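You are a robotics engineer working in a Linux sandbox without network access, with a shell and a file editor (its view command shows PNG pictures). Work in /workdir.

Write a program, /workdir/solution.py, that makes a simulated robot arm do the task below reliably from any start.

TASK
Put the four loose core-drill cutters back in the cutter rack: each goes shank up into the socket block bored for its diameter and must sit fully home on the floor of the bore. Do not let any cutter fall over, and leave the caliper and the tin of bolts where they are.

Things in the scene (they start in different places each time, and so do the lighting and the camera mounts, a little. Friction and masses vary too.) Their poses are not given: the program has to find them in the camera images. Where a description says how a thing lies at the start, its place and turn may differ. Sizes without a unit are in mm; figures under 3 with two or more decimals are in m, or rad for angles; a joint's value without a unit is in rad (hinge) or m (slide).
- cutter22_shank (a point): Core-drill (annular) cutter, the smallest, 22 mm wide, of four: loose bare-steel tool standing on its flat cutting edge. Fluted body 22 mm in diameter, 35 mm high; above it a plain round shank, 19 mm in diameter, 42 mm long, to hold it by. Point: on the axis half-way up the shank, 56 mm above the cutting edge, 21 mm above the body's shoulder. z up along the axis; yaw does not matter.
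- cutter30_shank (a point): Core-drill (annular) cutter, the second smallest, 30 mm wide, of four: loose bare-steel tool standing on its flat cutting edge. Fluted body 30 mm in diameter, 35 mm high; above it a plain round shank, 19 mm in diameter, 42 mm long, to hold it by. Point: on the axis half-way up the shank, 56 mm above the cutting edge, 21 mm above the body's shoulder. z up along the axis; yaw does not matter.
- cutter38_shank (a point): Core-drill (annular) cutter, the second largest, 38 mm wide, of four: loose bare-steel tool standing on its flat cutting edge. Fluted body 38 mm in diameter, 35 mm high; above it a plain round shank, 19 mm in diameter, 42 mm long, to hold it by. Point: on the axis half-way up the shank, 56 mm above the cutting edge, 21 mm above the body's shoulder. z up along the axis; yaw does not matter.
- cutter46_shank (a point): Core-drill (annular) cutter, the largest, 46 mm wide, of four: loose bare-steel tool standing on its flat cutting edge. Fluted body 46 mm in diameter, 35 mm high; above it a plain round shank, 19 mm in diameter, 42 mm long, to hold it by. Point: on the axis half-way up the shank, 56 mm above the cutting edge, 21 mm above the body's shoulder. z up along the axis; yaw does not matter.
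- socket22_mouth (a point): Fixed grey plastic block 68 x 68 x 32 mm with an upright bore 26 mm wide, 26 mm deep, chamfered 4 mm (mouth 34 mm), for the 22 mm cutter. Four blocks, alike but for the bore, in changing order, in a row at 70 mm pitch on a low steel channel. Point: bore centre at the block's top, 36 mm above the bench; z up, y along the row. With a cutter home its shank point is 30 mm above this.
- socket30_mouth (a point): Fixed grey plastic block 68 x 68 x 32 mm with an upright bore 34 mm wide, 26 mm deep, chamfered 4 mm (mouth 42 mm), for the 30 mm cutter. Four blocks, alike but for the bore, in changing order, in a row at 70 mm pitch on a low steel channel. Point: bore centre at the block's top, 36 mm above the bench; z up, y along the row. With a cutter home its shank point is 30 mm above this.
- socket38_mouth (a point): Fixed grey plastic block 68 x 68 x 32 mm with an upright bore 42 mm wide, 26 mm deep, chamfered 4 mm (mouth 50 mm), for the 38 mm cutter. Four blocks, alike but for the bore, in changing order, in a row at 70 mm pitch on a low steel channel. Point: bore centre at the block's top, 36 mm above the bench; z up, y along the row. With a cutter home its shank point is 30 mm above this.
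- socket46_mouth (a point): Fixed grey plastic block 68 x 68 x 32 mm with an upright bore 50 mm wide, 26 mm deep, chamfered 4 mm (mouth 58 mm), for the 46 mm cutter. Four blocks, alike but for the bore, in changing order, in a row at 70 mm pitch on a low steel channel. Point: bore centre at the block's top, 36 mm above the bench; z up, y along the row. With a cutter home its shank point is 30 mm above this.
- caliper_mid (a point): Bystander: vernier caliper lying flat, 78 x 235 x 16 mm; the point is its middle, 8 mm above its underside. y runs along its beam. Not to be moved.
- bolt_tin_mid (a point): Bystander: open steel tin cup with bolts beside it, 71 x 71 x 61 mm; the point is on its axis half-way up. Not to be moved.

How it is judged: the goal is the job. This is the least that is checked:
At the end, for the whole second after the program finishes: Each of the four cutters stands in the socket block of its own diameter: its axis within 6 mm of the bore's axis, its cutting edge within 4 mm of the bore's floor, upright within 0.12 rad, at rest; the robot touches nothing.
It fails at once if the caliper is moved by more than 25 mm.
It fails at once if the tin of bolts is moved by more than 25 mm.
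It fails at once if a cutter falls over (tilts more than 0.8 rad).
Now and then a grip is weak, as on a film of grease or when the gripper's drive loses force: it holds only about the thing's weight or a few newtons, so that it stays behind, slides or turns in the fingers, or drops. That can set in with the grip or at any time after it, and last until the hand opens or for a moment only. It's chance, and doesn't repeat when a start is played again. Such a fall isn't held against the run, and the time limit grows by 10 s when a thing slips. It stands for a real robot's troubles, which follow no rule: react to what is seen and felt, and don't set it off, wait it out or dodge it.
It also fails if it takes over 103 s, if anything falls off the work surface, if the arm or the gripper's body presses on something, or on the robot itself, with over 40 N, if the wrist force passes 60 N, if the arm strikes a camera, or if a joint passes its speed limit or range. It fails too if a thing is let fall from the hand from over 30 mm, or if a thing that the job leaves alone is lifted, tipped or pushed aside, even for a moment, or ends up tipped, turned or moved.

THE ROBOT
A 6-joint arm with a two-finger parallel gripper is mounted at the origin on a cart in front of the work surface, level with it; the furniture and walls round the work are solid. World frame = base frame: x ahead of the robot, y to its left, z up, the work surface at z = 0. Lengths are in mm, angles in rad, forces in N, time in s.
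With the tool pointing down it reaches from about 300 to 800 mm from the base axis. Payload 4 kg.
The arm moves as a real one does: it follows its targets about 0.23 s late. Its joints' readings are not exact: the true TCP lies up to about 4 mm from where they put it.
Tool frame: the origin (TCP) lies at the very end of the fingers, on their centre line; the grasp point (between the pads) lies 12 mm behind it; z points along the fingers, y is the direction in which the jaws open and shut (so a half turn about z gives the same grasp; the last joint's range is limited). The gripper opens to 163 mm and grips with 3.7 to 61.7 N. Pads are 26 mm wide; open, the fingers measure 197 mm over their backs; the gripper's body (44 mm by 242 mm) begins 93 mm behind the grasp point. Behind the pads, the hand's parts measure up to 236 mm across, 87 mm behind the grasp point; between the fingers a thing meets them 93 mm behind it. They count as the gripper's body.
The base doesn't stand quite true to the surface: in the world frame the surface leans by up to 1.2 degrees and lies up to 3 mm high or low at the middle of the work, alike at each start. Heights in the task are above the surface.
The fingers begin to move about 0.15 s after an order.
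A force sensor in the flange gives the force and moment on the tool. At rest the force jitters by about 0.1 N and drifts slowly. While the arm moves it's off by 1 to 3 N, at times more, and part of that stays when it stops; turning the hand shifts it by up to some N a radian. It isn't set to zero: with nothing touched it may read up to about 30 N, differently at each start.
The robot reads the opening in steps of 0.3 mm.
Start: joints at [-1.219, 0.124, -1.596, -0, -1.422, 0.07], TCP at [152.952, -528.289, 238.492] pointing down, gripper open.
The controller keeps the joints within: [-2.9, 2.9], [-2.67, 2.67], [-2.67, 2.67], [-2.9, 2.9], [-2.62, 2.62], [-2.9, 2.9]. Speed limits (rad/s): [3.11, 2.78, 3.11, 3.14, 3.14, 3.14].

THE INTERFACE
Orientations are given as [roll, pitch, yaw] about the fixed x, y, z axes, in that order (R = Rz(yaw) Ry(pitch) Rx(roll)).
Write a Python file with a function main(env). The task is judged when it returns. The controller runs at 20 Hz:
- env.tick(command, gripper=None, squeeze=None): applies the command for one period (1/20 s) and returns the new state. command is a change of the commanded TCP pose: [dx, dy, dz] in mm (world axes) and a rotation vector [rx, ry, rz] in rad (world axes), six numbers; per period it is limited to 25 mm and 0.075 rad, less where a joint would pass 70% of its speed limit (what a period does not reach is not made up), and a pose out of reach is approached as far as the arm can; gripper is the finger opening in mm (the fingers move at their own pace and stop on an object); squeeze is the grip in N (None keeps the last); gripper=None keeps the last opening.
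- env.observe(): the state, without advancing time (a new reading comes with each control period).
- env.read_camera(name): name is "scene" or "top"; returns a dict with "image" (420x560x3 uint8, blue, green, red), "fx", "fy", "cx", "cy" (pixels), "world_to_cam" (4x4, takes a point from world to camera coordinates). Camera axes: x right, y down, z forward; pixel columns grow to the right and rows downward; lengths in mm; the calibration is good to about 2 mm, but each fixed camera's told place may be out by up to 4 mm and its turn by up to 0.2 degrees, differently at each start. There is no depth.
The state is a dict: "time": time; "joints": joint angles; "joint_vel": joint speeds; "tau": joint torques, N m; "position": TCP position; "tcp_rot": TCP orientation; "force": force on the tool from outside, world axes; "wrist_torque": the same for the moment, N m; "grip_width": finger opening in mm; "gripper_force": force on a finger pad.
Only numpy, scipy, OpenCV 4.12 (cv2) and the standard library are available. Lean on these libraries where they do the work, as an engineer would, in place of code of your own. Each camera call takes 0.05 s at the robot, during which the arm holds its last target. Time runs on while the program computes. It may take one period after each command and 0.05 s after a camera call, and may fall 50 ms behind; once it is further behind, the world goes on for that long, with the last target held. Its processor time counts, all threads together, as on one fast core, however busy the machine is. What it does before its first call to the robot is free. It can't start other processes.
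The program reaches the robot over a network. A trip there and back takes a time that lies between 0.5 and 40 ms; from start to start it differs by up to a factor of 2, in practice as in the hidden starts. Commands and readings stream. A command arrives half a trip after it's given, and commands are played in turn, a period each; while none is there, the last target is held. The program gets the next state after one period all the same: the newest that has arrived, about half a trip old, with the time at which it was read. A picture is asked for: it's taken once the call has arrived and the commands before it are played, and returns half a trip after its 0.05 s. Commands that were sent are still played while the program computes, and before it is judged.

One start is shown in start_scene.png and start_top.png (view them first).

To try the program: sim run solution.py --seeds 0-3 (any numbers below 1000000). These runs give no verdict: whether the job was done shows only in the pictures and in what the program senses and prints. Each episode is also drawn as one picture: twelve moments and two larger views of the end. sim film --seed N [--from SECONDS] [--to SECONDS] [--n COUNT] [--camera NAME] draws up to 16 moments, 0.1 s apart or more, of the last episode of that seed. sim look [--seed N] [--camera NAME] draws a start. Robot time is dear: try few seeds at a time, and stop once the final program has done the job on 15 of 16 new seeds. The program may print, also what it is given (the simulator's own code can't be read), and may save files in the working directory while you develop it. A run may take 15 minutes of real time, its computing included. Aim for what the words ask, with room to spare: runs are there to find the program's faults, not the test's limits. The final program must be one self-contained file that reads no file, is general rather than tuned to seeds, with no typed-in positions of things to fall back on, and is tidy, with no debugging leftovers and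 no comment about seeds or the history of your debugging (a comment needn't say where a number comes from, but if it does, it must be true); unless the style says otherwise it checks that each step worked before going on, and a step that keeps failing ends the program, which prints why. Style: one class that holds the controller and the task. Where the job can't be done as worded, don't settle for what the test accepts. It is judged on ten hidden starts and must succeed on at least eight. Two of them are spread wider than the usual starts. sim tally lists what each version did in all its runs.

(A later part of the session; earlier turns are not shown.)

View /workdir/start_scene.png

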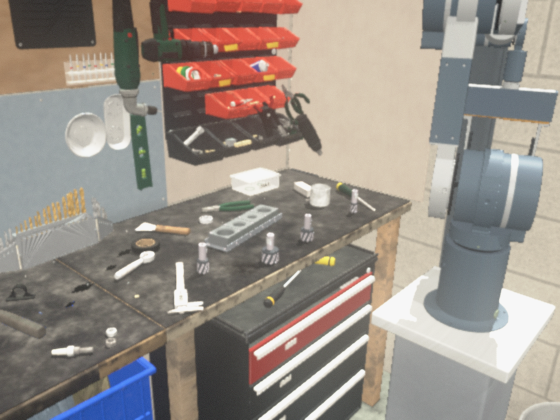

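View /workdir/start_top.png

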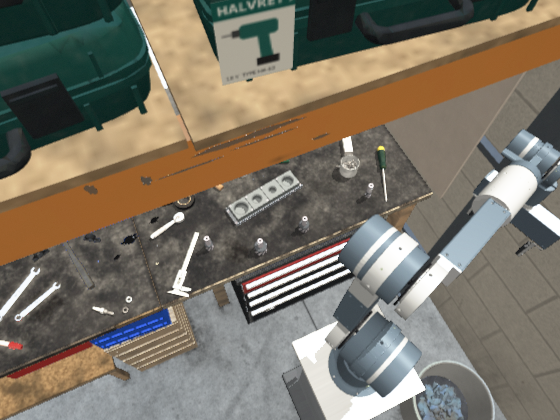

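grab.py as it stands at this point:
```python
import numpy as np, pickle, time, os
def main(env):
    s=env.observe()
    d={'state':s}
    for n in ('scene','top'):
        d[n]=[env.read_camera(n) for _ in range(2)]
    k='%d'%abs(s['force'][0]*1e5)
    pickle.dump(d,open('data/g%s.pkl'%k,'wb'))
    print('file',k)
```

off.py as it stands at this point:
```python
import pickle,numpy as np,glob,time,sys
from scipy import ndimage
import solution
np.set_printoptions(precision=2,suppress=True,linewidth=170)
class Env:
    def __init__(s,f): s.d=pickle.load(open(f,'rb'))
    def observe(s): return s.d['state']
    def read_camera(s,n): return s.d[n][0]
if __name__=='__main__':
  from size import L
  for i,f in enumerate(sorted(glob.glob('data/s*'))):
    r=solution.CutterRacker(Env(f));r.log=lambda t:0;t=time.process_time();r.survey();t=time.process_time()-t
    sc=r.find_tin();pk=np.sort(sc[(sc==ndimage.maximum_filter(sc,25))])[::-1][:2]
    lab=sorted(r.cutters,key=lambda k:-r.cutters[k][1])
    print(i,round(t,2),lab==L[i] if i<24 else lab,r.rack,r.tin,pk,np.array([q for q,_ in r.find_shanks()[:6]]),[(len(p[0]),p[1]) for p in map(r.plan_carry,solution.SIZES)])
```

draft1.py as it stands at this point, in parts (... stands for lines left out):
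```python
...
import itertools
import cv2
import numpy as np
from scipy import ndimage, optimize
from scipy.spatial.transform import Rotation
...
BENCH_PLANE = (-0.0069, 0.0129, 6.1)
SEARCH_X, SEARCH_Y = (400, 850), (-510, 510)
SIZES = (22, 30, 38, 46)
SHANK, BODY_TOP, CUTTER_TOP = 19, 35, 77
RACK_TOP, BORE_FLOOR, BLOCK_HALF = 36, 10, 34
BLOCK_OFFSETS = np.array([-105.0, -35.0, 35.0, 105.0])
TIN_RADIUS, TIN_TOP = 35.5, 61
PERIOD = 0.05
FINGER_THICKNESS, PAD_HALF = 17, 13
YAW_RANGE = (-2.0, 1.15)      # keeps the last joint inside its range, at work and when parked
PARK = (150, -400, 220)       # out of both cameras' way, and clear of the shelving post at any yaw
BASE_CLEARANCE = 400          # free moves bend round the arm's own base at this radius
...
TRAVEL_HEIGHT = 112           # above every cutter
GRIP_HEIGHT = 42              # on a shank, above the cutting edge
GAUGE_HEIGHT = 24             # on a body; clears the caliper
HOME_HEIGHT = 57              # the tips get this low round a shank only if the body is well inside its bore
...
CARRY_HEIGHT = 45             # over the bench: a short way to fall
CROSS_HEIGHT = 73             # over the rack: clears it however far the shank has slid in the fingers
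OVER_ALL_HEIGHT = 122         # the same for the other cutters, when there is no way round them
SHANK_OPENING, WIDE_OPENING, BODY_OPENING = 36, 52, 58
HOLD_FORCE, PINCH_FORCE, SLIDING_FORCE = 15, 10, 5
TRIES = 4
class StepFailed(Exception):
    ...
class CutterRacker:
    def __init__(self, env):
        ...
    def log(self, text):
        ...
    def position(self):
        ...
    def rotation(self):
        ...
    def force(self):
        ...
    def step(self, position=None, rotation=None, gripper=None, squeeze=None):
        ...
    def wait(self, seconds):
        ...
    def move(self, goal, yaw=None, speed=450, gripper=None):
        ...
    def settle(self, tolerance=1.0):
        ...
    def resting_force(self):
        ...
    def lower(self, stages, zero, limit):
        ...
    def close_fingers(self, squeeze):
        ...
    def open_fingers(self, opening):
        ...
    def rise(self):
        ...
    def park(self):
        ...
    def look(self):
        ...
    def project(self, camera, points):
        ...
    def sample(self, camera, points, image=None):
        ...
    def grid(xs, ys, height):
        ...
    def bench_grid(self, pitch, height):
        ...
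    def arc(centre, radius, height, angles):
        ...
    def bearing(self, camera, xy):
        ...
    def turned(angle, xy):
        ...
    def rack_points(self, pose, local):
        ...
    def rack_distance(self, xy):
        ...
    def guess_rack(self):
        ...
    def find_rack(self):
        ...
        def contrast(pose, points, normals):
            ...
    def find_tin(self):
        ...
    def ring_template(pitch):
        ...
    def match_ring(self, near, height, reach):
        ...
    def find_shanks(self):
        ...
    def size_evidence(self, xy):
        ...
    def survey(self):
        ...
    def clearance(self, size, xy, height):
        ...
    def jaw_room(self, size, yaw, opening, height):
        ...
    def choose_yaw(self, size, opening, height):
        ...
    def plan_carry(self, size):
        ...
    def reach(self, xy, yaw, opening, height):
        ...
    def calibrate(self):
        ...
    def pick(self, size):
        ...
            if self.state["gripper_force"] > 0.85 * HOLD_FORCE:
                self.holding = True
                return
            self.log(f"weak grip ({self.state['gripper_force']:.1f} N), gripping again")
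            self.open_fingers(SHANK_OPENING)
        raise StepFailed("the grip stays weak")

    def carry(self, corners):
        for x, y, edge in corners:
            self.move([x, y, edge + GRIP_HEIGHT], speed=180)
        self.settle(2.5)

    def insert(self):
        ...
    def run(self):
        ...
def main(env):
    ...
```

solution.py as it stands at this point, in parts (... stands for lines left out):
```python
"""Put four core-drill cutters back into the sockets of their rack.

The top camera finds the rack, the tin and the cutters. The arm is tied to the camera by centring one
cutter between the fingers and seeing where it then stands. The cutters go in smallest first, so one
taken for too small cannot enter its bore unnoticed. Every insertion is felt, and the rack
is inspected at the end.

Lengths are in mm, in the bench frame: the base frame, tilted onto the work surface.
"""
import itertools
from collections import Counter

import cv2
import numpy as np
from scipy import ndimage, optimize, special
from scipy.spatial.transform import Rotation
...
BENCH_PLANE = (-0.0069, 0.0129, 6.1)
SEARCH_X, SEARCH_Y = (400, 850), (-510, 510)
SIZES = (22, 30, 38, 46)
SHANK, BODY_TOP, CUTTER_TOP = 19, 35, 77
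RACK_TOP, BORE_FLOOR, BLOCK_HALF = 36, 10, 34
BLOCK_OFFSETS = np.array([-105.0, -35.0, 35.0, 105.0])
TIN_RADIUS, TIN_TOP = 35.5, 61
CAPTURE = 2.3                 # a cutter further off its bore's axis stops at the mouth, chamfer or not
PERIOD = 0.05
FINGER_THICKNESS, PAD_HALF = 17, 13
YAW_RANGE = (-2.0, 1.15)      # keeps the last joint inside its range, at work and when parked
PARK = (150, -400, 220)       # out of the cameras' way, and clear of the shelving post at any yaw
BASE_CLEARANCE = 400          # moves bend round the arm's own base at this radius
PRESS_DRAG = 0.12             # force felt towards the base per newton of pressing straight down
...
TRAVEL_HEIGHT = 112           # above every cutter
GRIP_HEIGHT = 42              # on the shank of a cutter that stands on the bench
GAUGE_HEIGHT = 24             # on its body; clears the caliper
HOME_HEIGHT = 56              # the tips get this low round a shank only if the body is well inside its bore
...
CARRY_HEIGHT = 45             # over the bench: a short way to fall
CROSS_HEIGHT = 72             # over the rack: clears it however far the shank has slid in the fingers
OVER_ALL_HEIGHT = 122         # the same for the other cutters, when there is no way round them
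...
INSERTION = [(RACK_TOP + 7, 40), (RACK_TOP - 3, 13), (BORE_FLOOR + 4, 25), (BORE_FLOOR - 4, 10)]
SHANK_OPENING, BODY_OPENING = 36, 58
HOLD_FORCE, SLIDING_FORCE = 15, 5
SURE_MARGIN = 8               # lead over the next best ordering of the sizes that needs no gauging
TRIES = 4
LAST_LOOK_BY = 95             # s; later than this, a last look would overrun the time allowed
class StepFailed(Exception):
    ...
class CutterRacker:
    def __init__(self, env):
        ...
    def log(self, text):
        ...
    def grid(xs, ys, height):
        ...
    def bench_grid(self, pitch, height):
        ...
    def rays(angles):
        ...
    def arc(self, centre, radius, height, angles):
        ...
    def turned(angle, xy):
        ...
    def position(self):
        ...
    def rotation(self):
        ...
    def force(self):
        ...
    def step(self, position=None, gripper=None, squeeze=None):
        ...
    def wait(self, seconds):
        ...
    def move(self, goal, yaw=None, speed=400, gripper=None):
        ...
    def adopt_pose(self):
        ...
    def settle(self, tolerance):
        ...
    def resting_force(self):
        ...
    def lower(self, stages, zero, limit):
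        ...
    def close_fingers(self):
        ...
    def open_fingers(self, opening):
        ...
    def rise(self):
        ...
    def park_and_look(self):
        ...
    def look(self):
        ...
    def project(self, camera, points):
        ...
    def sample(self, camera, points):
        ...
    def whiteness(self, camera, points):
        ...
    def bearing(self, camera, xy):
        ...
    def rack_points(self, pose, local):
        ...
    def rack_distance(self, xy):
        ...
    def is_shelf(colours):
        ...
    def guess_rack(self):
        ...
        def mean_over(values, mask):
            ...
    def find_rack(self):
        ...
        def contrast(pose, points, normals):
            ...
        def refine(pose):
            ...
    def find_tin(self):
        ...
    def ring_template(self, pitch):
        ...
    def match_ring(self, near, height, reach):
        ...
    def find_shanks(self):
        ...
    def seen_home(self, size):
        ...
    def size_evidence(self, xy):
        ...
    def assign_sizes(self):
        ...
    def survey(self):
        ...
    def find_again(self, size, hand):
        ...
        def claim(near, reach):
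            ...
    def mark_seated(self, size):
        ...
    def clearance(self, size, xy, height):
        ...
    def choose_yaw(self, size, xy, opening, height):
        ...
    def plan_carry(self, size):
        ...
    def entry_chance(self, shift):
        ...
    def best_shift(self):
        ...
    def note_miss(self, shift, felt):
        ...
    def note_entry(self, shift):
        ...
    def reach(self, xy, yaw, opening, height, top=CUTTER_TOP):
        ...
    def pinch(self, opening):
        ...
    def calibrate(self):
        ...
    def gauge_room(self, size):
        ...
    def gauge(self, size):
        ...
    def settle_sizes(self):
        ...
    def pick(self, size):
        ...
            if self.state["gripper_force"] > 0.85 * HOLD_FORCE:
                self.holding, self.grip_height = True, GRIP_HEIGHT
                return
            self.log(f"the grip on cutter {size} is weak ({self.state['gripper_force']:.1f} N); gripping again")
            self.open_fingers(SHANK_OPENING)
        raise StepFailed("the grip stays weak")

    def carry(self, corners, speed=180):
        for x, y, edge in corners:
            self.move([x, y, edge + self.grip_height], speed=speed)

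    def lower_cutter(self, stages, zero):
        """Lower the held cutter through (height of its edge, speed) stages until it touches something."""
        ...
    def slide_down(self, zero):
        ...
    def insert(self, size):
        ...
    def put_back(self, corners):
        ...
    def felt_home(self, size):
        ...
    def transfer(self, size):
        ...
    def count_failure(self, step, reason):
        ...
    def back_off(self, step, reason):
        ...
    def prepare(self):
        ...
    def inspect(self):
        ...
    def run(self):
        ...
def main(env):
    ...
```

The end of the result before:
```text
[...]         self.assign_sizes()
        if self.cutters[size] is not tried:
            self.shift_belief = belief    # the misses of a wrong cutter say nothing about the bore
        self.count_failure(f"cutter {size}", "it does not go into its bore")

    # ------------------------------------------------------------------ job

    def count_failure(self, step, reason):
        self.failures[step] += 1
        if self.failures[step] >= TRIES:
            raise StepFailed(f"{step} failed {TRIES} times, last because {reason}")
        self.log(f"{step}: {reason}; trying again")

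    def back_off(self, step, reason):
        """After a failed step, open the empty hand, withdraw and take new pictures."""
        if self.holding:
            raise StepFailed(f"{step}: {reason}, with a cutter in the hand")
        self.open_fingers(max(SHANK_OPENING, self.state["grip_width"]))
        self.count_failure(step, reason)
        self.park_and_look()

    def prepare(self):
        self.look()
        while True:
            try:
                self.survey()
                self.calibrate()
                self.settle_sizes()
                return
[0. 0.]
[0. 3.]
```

```bash
cd /workdir; python3 - <<'E'
s=open('solution.py').read()
s=s.replace("def carry(self, corners, speed=180):","def carry(self, corners):").replace("edge + self.grip_height], speed=speed)","edge + self.grip_height], speed=180)")
s=s.replace('''taken for too small cannot enter its bore unnoticed. Every insertion is felt, and the rack
is inspected at the end.''','''that is taken for too small is stopped by its bore. Every insertion is felt, and the rack is inspected
at the end.''')
open('solution.py','w').write(s)
E
sim run solution.py --seeds 100-103 | tee final.log; sim run solution.py --seeds 104-107 | tee -a final.log
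```

```text
seed 100: ran (70.01 s, 1.18 s of it while the program computed)
  peaks (forces smoothed over 0.04 s; joint_speed as a share of its limit): {'wrist_N': 22.56, 'joint_speed': 0.4}
  printed:
    [ 16.2 s] the arm reads +5.0, +5.0 mm from the camera
    [ 29.1 s] cutter 22 is in its socket
    [ 41.4 s] cutter 30 is in its socket
    [ 52.6 s] cutter 38 is in its socket
    [ 63.4 s] cutter 46 stops 7 mm high; sliding the fingers down its shank
    [ 64.9 s] cutter 46 is in its socket
    [ 68.0 s] all four cutters are home
seed 101: ran (78.28 s, 1.22 s of it while the program computed)
  peaks (forces smoothed over 0.04 s; joint_speed as a share of its limit): {'wrist_N': 11.44, 'joint_speed': 0.4}
  printed:
    [ 14.1 s] the arm reads +1.0, -4.0 mm from the camera
    [ 25.7 s] cutter 22 is in its socket
    [ 39.3 s] cutter 30 is in its socket
    [ 51.3 s] cutter 38 is in its socket
    [ 57.0 s] cutter 46: the cutter slipped out of the fingers; trying again
    [ 69.4 s] cutter 46 meets the rim at +0.0, +0.0 mm
    [ 73.1 s] cutter 46 is in its socket
    [ 76.3 s] all four cutters are home
seed 102: ran (74.24 s, 1.2 s of it while the program computed)
  peaks (forces smoothed over 0.04 s; joint_speed as a share of its limit): {'wrist_N': 11.67, 'joint_speed': 0.4}
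  printed:
    [ 15.1 s] the arm reads -2.5, -5.0 mm from the camera
    [ 20.9 s] the cutter taken for 30 mm gauges 29.5 mm
    [ 34.9 s] cutter 22 is in its socket
    [ 47.4 s] cutter 30 is in its socket
    [ 58.2 s] cutter 38 is in its socket
    [ 69.1 s] cutter 46 is in its socket
    [ 72.3 s] all four cutters are home
seed 103: ran (70.66 s, 1.22 s of it while the program computed)
  peaks (forces smoothed over 0.04 s; joint_speed as a share of its limit): {'wrist_N': 10.96, 'joint_speed': 0.4}
  printed:
    [ 15.1 s] the arm reads +3.5, -11.5 mm from the camera
    [ 27.2 s] cutter 22 is in its socket
    [ 40.8 s] cutter 30 is in its socket
    [ 52.8 s] cutter 38 is in its socket
    [ 65.6 s] cutter 46 is in its socket
    [ 68.7 s] all four cutters are home
seed 100 drawn, picture: /workdir/pics/film_87_100.png
seed 101 drawn, picture: /workdir/pics/film_87_101.png
seed 102 drawn, picture: /workdir/pics/film_87_102.png
seed 103 drawn, picture: /workdir/pics/film_87_103.png
4 run
seed 104: ran (70.28 s, 1.17 s of it while the program computed)
  peaks (forces smoothed over 0.04 s; joint_speed as a share of its limit): {'wrist_N': 12.27, 'joint_speed': 0.4}
  printed:
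    [ 15.1 s] the arm reads +8.0, -3.0 mm from the camera
    [ 27.4 s] cutter 22 is in its socket
    [ 39.1 s] cutter 30 is in its socket
    [ 50.2 s] cutter 38 is in its socket
    [ 61.6 s] cutter 46 meets the rim at +0.0, +0.0 mm
    [ 65.2 s] cutter 46 is in its socket
    [ 68.3 s] all four cutters are home
seed 105: ran (69.1 s, 1.23 s of it while the program computed)
  peaks (forces smoothed over 0.04 s; joint_speed as a share of its limit): {'wrist_N': 12.37, 'joint_speed': 0.4}
  printed:
    [ 15.1 s] the arm reads +1.5, -8.0 mm from the camera
    [ 28.3 s] cutter 22 is in its socket
    [ 40.8 s] cutter 30 is in its socket
    [ 51.5 s] cutter 38 is in its socket
    [ 63.9 s] cutter 46 is in its socket
    [ 67.1 s] all four cutters are home
seed 106: ran (66.17 s, 1.36 s of it while the program computed)
  peaks (forces smoothed over 0.04 s; joint_speed as a share of its limit): {'wrist_N': 14.58, 'joint_speed': 0.4}
  printed:
    [ 14.8 s] the arm reads +7.0, +0.5 mm from the camera
    [ 26.7 s] cutter 22 is in its socket
    [ 39.1 s] cutter 30 is in its socket
    [ 50.2 s] cutter 38 is in its socket
    [ 61.3 s] cutter 46 is in its socket
    [ 64.2 s] all four cutters are home
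seed 107: ran (73.76 s, 1.3 s of it while the program computed)
  peaks (forces smoothed over 0.04 s; joint_speed as a share of its limit): {'wrist_N': 11.37, 'joint_speed': 0.4}
  printed:
    [ 14.8 s] the arm reads +1.5, +1.0 mm from the camera
    [ 26.0 s] cutter 22 meets the rim at +0.0, +0.0 mm
    [ 29.8 s] cutter 22 is in its socket
    [ 40.5 s] cutter 30 meets the rim at +3.0, -0.5 mm
    [ 42.5 s] cutter 30 meets the rim at +3.0, +1.5 mm
    [ 46.4 s] cutter 30 is in its socket
    [ 57.5 s] cutter 38 is in its socket
    [ 68.7 s] cutter 46 is in its socket
    [ 71.8 s] all four cutters are home
seed 104 drawn, picture: /workdir/pics/film_91_104.png
seed 105 drawn, picture: /workdir/pics/film_91_105.png
seed 106 drawn, picture: /workdir/pics/film_91_106.png
seed 107 drawn, picture: /workdir/pics/film_91_107.png
4 run
```

```bash
cd /workdir; sim run solution.py --seeds 108-111 | tee -a final.log; sim run solution.py --seeds 112-115 | tee -a final.log; sim tally | tail -4
python3 - <<'E'
import cv2,re,numpy as np
fs=re.findall(r'picture: (\S+)',open('/workdir/final.log').read());T=[]
for f in fs:
    im=cv2.imread(f);o=cv2.resize(im[675+165:675+345,600+130:600+430],None,fx=1.65,fy=1.65,interpolation=cv2.INTER_CUBIC)
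    o=np.clip(o*1.7,0,255).astype('u1');cv2.putText(o,f[-7:-4],(4,20),0,.7,(0,255,0),2);T.append(o)
cv2.imwrite('/workdir/z.png',np.vstack([np.hstack(T[i:i+4]) for i in range(0,16,4)]))
E
```

View /workdir/z.png

```text
seed 108: ran (75.78 s, 1.27 s of it while the program computed)
  peaks (forces smoothed over 0.04 s; joint_speed as a share of its limit): {'wrist_N': 19.25, 'joint_speed': 0.4}
  printed:
    [ 14.6 s] the arm reads +2.5, +1.0 mm from the camera
    [ 28.0 s] cutter 22 is in its socket
    [ 32.5 s] the grip on cutter 30 is weak (5.6 N); gripping again
    [ 34.5 s] cutter 30: the cutter slipped out of the fingers; trying again
    [ 47.3 s] cutter 30 stops 7 mm high; sliding the fingers down its shank
    [ 49.3 s] cutter 30 is in its socket
    [ 59.9 s] cutter 38 is in its socket
    [ 71.1 s] cutter 46 is in its socket
    [ 73.8 s] all four cutters are home
seed 109: ran (64.2 s, 1.19 s of it while the program computed)
  peaks (forces smoothed over 0.04 s; joint_speed as a share of its limit): {'wrist_N': 12.6, 'joint_speed': 0.4}
  printed:
    [ 15.4 s] the arm reads +6.0, +4.0 mm from the camera
    [ 26.6 s] cutter 22 is in its socket
    [ 37.1 s] cutter 30 is in its socket
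    [ 47.8 s] cutter 38 is in its socket
    [ 59.4 s] cutter 46 is in its socket
    [ 62.2 s] all four cutters are home
seed 110: ran (8.57 s, 4.41 s of it while the program computed)
  peaks (forces smoothed over 0.04 s; joint_speed as a share of its limit): {'wrist_N': 1.27, 'joint_speed': 0.26}
  printed:
    [  1.3 s] measuring: only 3 cutters are to be seen; trying again
    [  3.6 s] measuring: only 3 cutters are to be seen; trying again
    [  5.2 s] measuring: only 3 cutters are to be seen; trying again
    [  6.8 s] giving up: measuring failed 4 times, last because only 3 cutters are to be seen
seed 111: ran (70.99 s, 1.18 s of it while the program computed)
  peaks (forces smoothed over 0.04 s; joint_speed as a share of its limit): {'wrist_N': 15.62, 'joint_speed': 0.4}
  printed:
    [ 14.3 s] the arm reads +4.5, +1.5 mm from the camera
    [ 26.6 s] cutter 22 is in its socket
    [ 37.1 s] cutter 30 is in its socket
    [ 48.5 s] cutter 38 is in its socket
    [ 60.0 s] cutter 46 is in its socket
    [ 68.4 s] all four cutters are home
seed 108 drawn, picture: /workdir/pics/film_95_108.png
seed 109 drawn, picture: /workdir/pics/film_95_109.png
seed 110 drawn, picture: /workdir/pics/film_95_110.png
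seed 111 drawn, picture: /workdir/pics/film_95_111.png
4 run
seed 112: ran (68.23 s, 1.19 s of it while the program computed)
  peaks (forces smoothed over 0.04 s; joint_speed as a share of its limit): {'wrist_N': 13.13, 'joint_speed': 0.4}
  printed:
    [ 15.2 s] the arm reads +1.0, -6.0 mm from the camera
    [ 27.6 s] cutter 22 is in its socket
    [ 40.6 s] cutter 30 is in its socket
    [ 52.3 s] cutter 38 is in its socket
    [ 63.4 s] cutter 46 is in its socket
    [ 66.3 s] all four cutters are home
seed 113: ran (68.43 s, 1.23 s of it while the program computed)
  peaks (forces smoothed over 0.04 s; joint_speed as a share of its limit): {'wrist_N': 10.86, 'joint_speed': 0.4}
  printed:
    [ 15.9 s] the arm reads -0.5, -2.0 mm from the camera
    [ 28.5 s] cutter 22 is in its socket
    [ 39.7 s] cutter 30 is in its socket
    [ 51.0 s] cutter 38 is in its socket
    [ 63.2 s] cutter 46 is in its socket
    [ 66.5 s] the shelf hides cutter 38; it was felt home
    [ 66.5 s] the shelf hides cutter 30; it was felt home
    [ 66.5 s] the shelf hides cutter 46; it was felt home
    [ 66.5 s] the shelf hides cutter 22; it was felt home
    [ 66.5 s] all four cutters are home
seed 114: ran (67.0 s, 1.19 s of it while the program computed)
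  peaks (forces smoothed over 0.04 s; joint_speed as a share of its limit): {'wrist_N': 10.37, 'joint_speed': 0.4}
  printed:
    [ 14.5 s] the arm reads +10.0, +0.0 mm from the camera
    [ 26.5 s] cutter 22 is in its socket
    [ 38.1 s] cutter 30 is in its socket
    [ 50.3 s] cutter 38 is in its socket
    [ 61.9 s] cutter 46 is in its socket
    [ 65.0 s] all four cutters are home
seed 115: ran (78.86 s, 1.26 s of it while the program computed)
  peaks (forces smoothed over 0.04 s; joint_speed as a share of its limit): {'wrist_N': 12.08, 'joint_speed': 0.4}
  printed:
    [ 15.5 s] the arm reads +4.5, +1.0 mm from the camera
    [ 27.1 s] cutter 22 is in its socket
    [ 40.1 s] cutter 30 is in its socket
    [ 45.7 s] cutter 38: the cutter slipped out of the fingers; trying again
    [ 60.1 s] cutter 38 is in its socket
    [ 73.7 s] cutter 46 is in its socket
    [ 76.9 s] all four cutters are home
seed 112 drawn, picture: /workdir/pics/film_99_112.png
seed 113 drawn, picture: /workdir/pics/film_99_113.png
seed 114 drawn, picture: /workdir/pics/film_99_114.png
seed 115 drawn, picture: /workdir/pics/film_99_115.png
4 run
version 14, dev.py: 1 runs, on seeds 10; peak wrist force 27 N, highest fall 0 mm, largest shift of a thing to be left alone 0 mm
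version 15, dev.py: 1 runs, on seeds 11; peak wrist force 12 N, highest fall 43 mm, largest shift of a thing to be left alone 0 mm
version 16, dev.py: 1 runs, on seeds 10; peak wrist force 26 N, highest fall 0 mm, largest shift of a thing to be left alone 0 mm
version 17, solution.py as it stands: 16 runs, on seeds 100-115; peak wrist force 23 N, highest fall 0 mm, largest shift of a thing to be left alone 0 mm
```

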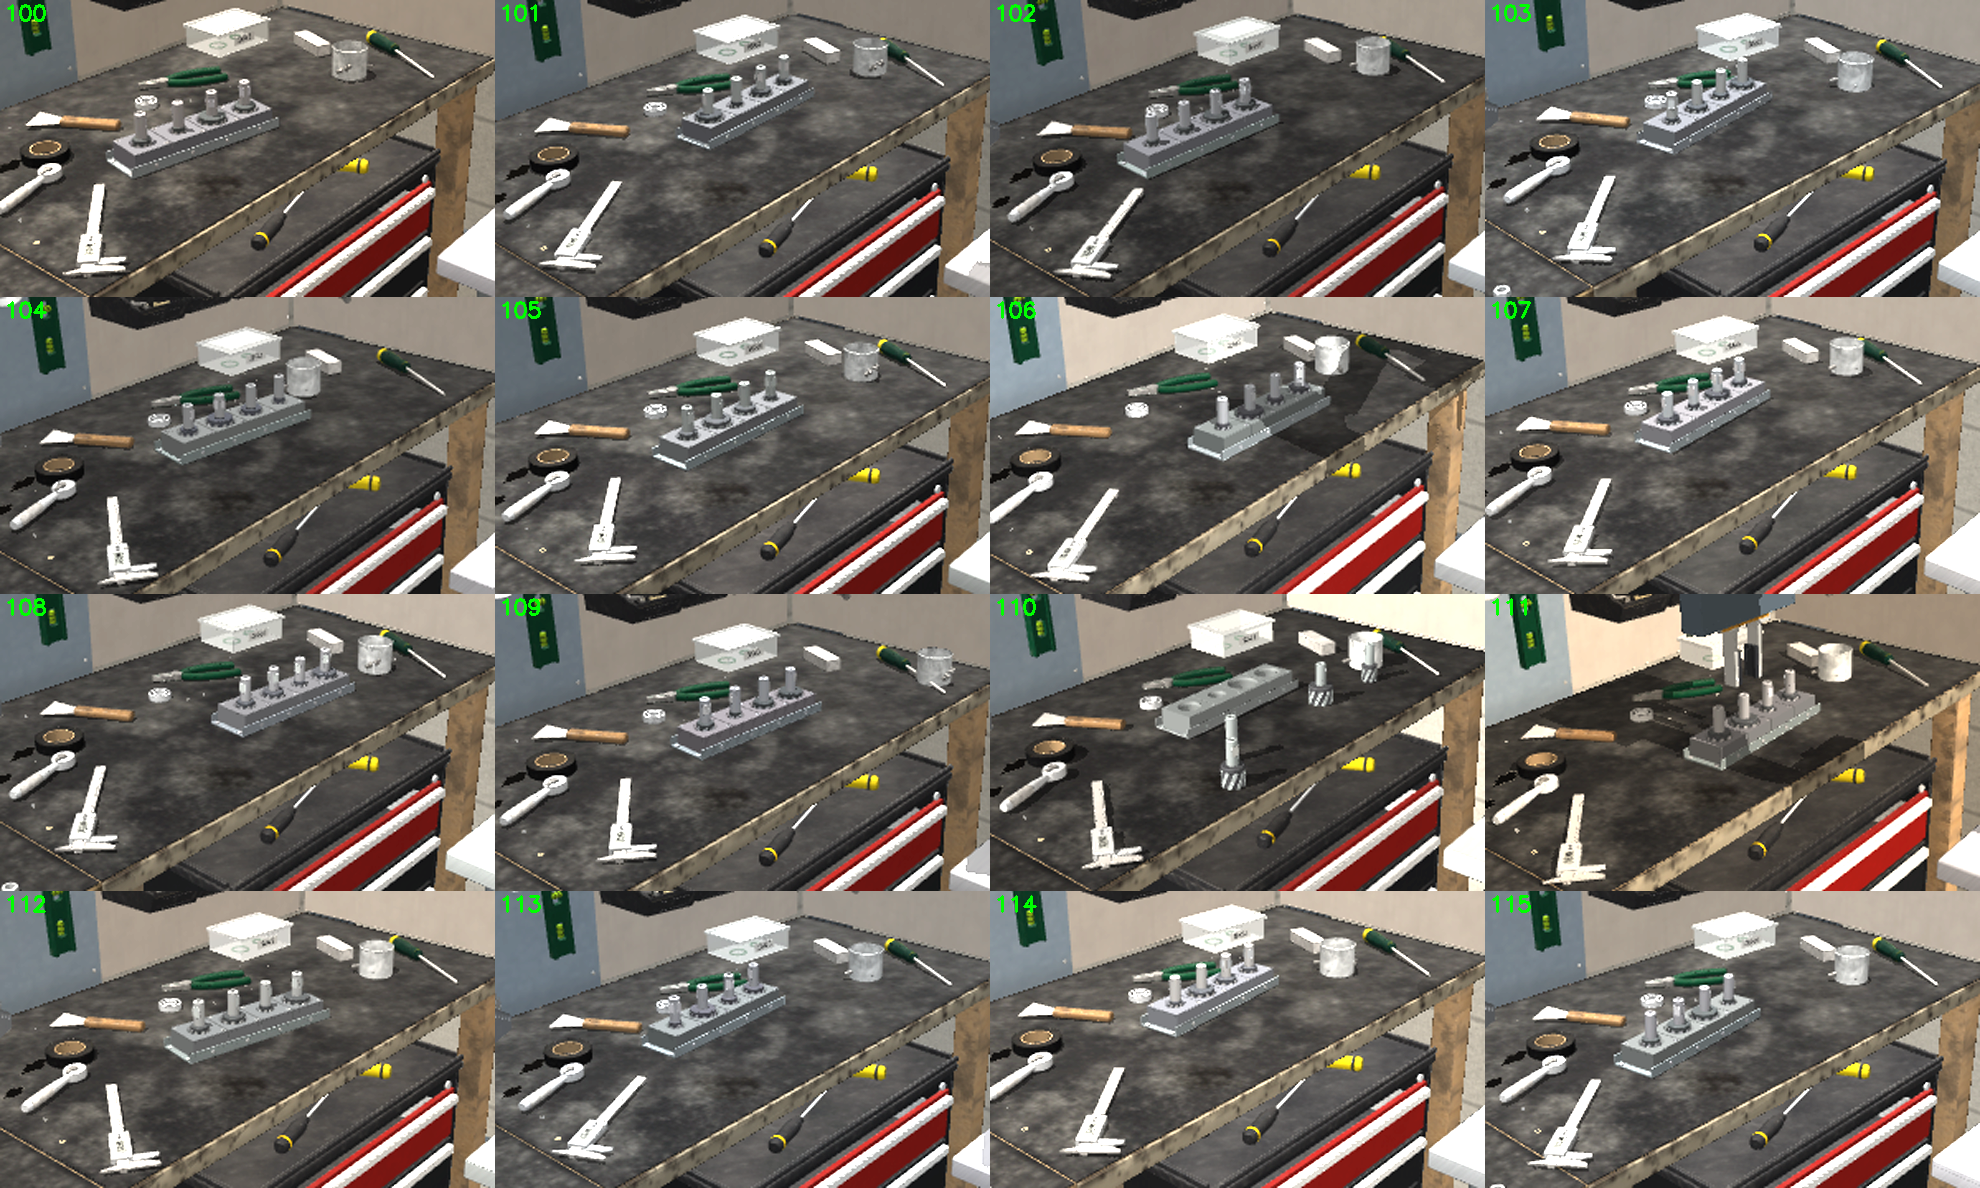

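```bash
cd /workdir; cp solution.py v17.py; for s in 110 111 106; do sim run grab.py --seeds $s > grab.log; k=$(grep -o 'file [0-9]*' grab.log | cut -d' ' -f2); mv data/g$k.pkl data/s$s.pkl; done
cat > d110.py <<'E'
from off import *
import cv2
R=[]
for s in(110,111,52):
    r=solution.CutterRacker(Env(f'data/s{s:03d}.pkl'));r.look();r.find_rack();r.find_tin();print(s,r.rack,r.tin)
    points=r.bench_grid(1.5,77);light=r.whiteness('top',points);t,_=r.ring_template(1.5)
    score=np.pad(cv2.matchTemplate(light,t,cv2.TM_CCOEFF_NORMED),len(t)//2);br=cv2.blur(light,(9,9))/np.median(light)
    pk=(score==ndimage.maximum_filter(score,15))&(score>.4)&(br>1.6);o=[]
    for near,ro,b in zip(points[pk][:,:2],score[pk],br[pk]):
        xy,f,h=r.match_ring(near,77,4);o.append([(ro+f)/2+np.clip(h,-20,20)/200,*xy,ro,f,h,b,r.rack_distance(xy),np.linalg.norm(xy-r.tin)])
    print(np.array(sorted(o)[::-1][:7]))
    R.append(cv2.resize(r.views['top']['image'][150:270,190:400].astype('u1'),None,fx=5,fy=5,interpolation=cv2.INTER_NEAREST))
cv2.imwrite('z.png',np.vstack(R))
E
python3 d110.py
```

View /workdir/z.png

```text
110 [690.11 -26.62  -0.  ] [ 624. -358.]
[[   1.01  539.    134.      0.88    0.95   53.46    3.04  119.3   499.29]
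 [   0.99  481.    196.      0.82    0.96   74.58    3.04  194.23  572.16]
 [   0.95  572.5  -144.      0.78    0.92   43.27    2.99   83.42  220.11]
 [   0.72  543.   -108.      0.64    0.6    19.36    2.17  112.98  262.79]
 [   0.7   651.   -459.      0.78    0.83  -21.06    1.69  293.48  104.55]
 [   0.7   691.   -142.      0.62    0.8    -2.8     2.81    0.    226.15]
 [   0.69  571.5   395.5     0.71    0.7    -2.8     1.61  295.5   755.33]]
111 [599.03 -15.15   0.06] [ 656. -338.]
[[   0.97  502.    -68.5     0.78    0.95   65.16    2.76   66.02  310.4 ]
 [   0.96  474.5   165.      0.75    0.97   70.95    2.69   93.09  534.74]
 [   0.92  515.5  -155.      0.73    0.9    34.4     2.75   57.67  230.71]
 [   0.88  575.   -278.5     0.64    0.92   51.2     2.68  122.59  100.5 ]
 [   0.67  564.5  -129.5     0.64    0.69    0.82    2.25    7.25  227.69]
 [   0.66  616.5   339.5     0.65    0.84  -16.71    3.33  214.04  678.65]
 [   0.64  564.5   -62.5     0.6     0.66    2.8     2.27    3.27  290.3 ]]
52 [ 667.43 -109.43   -0.19] [ 644. -330.]
[[   0.98  514.    334.5     0.8     0.96   63.89    3.02  334.89  677.1 ]
 [   0.96  508.   -137.5     0.74    0.97   90.92    3.27  117.04  235.7 ]
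 [   0.9   538.   -208.5     0.66    0.94   61.      3.18   73.94  161.24]
 [   0.88  611.5    15.5     0.67    0.9    46.77    3.1    44.92  347.03]
 [   0.69  505.   -175.5     0.59    0.58   21.94    2.2   112.67  207.83]
 [   0.68  644.   -223.      0.62    0.75    0.23    2.71    0.    107.  ]
 [   0.67  594.    305.5     0.66    0.84  -15.96    3.51  280.07  637.46]]
```

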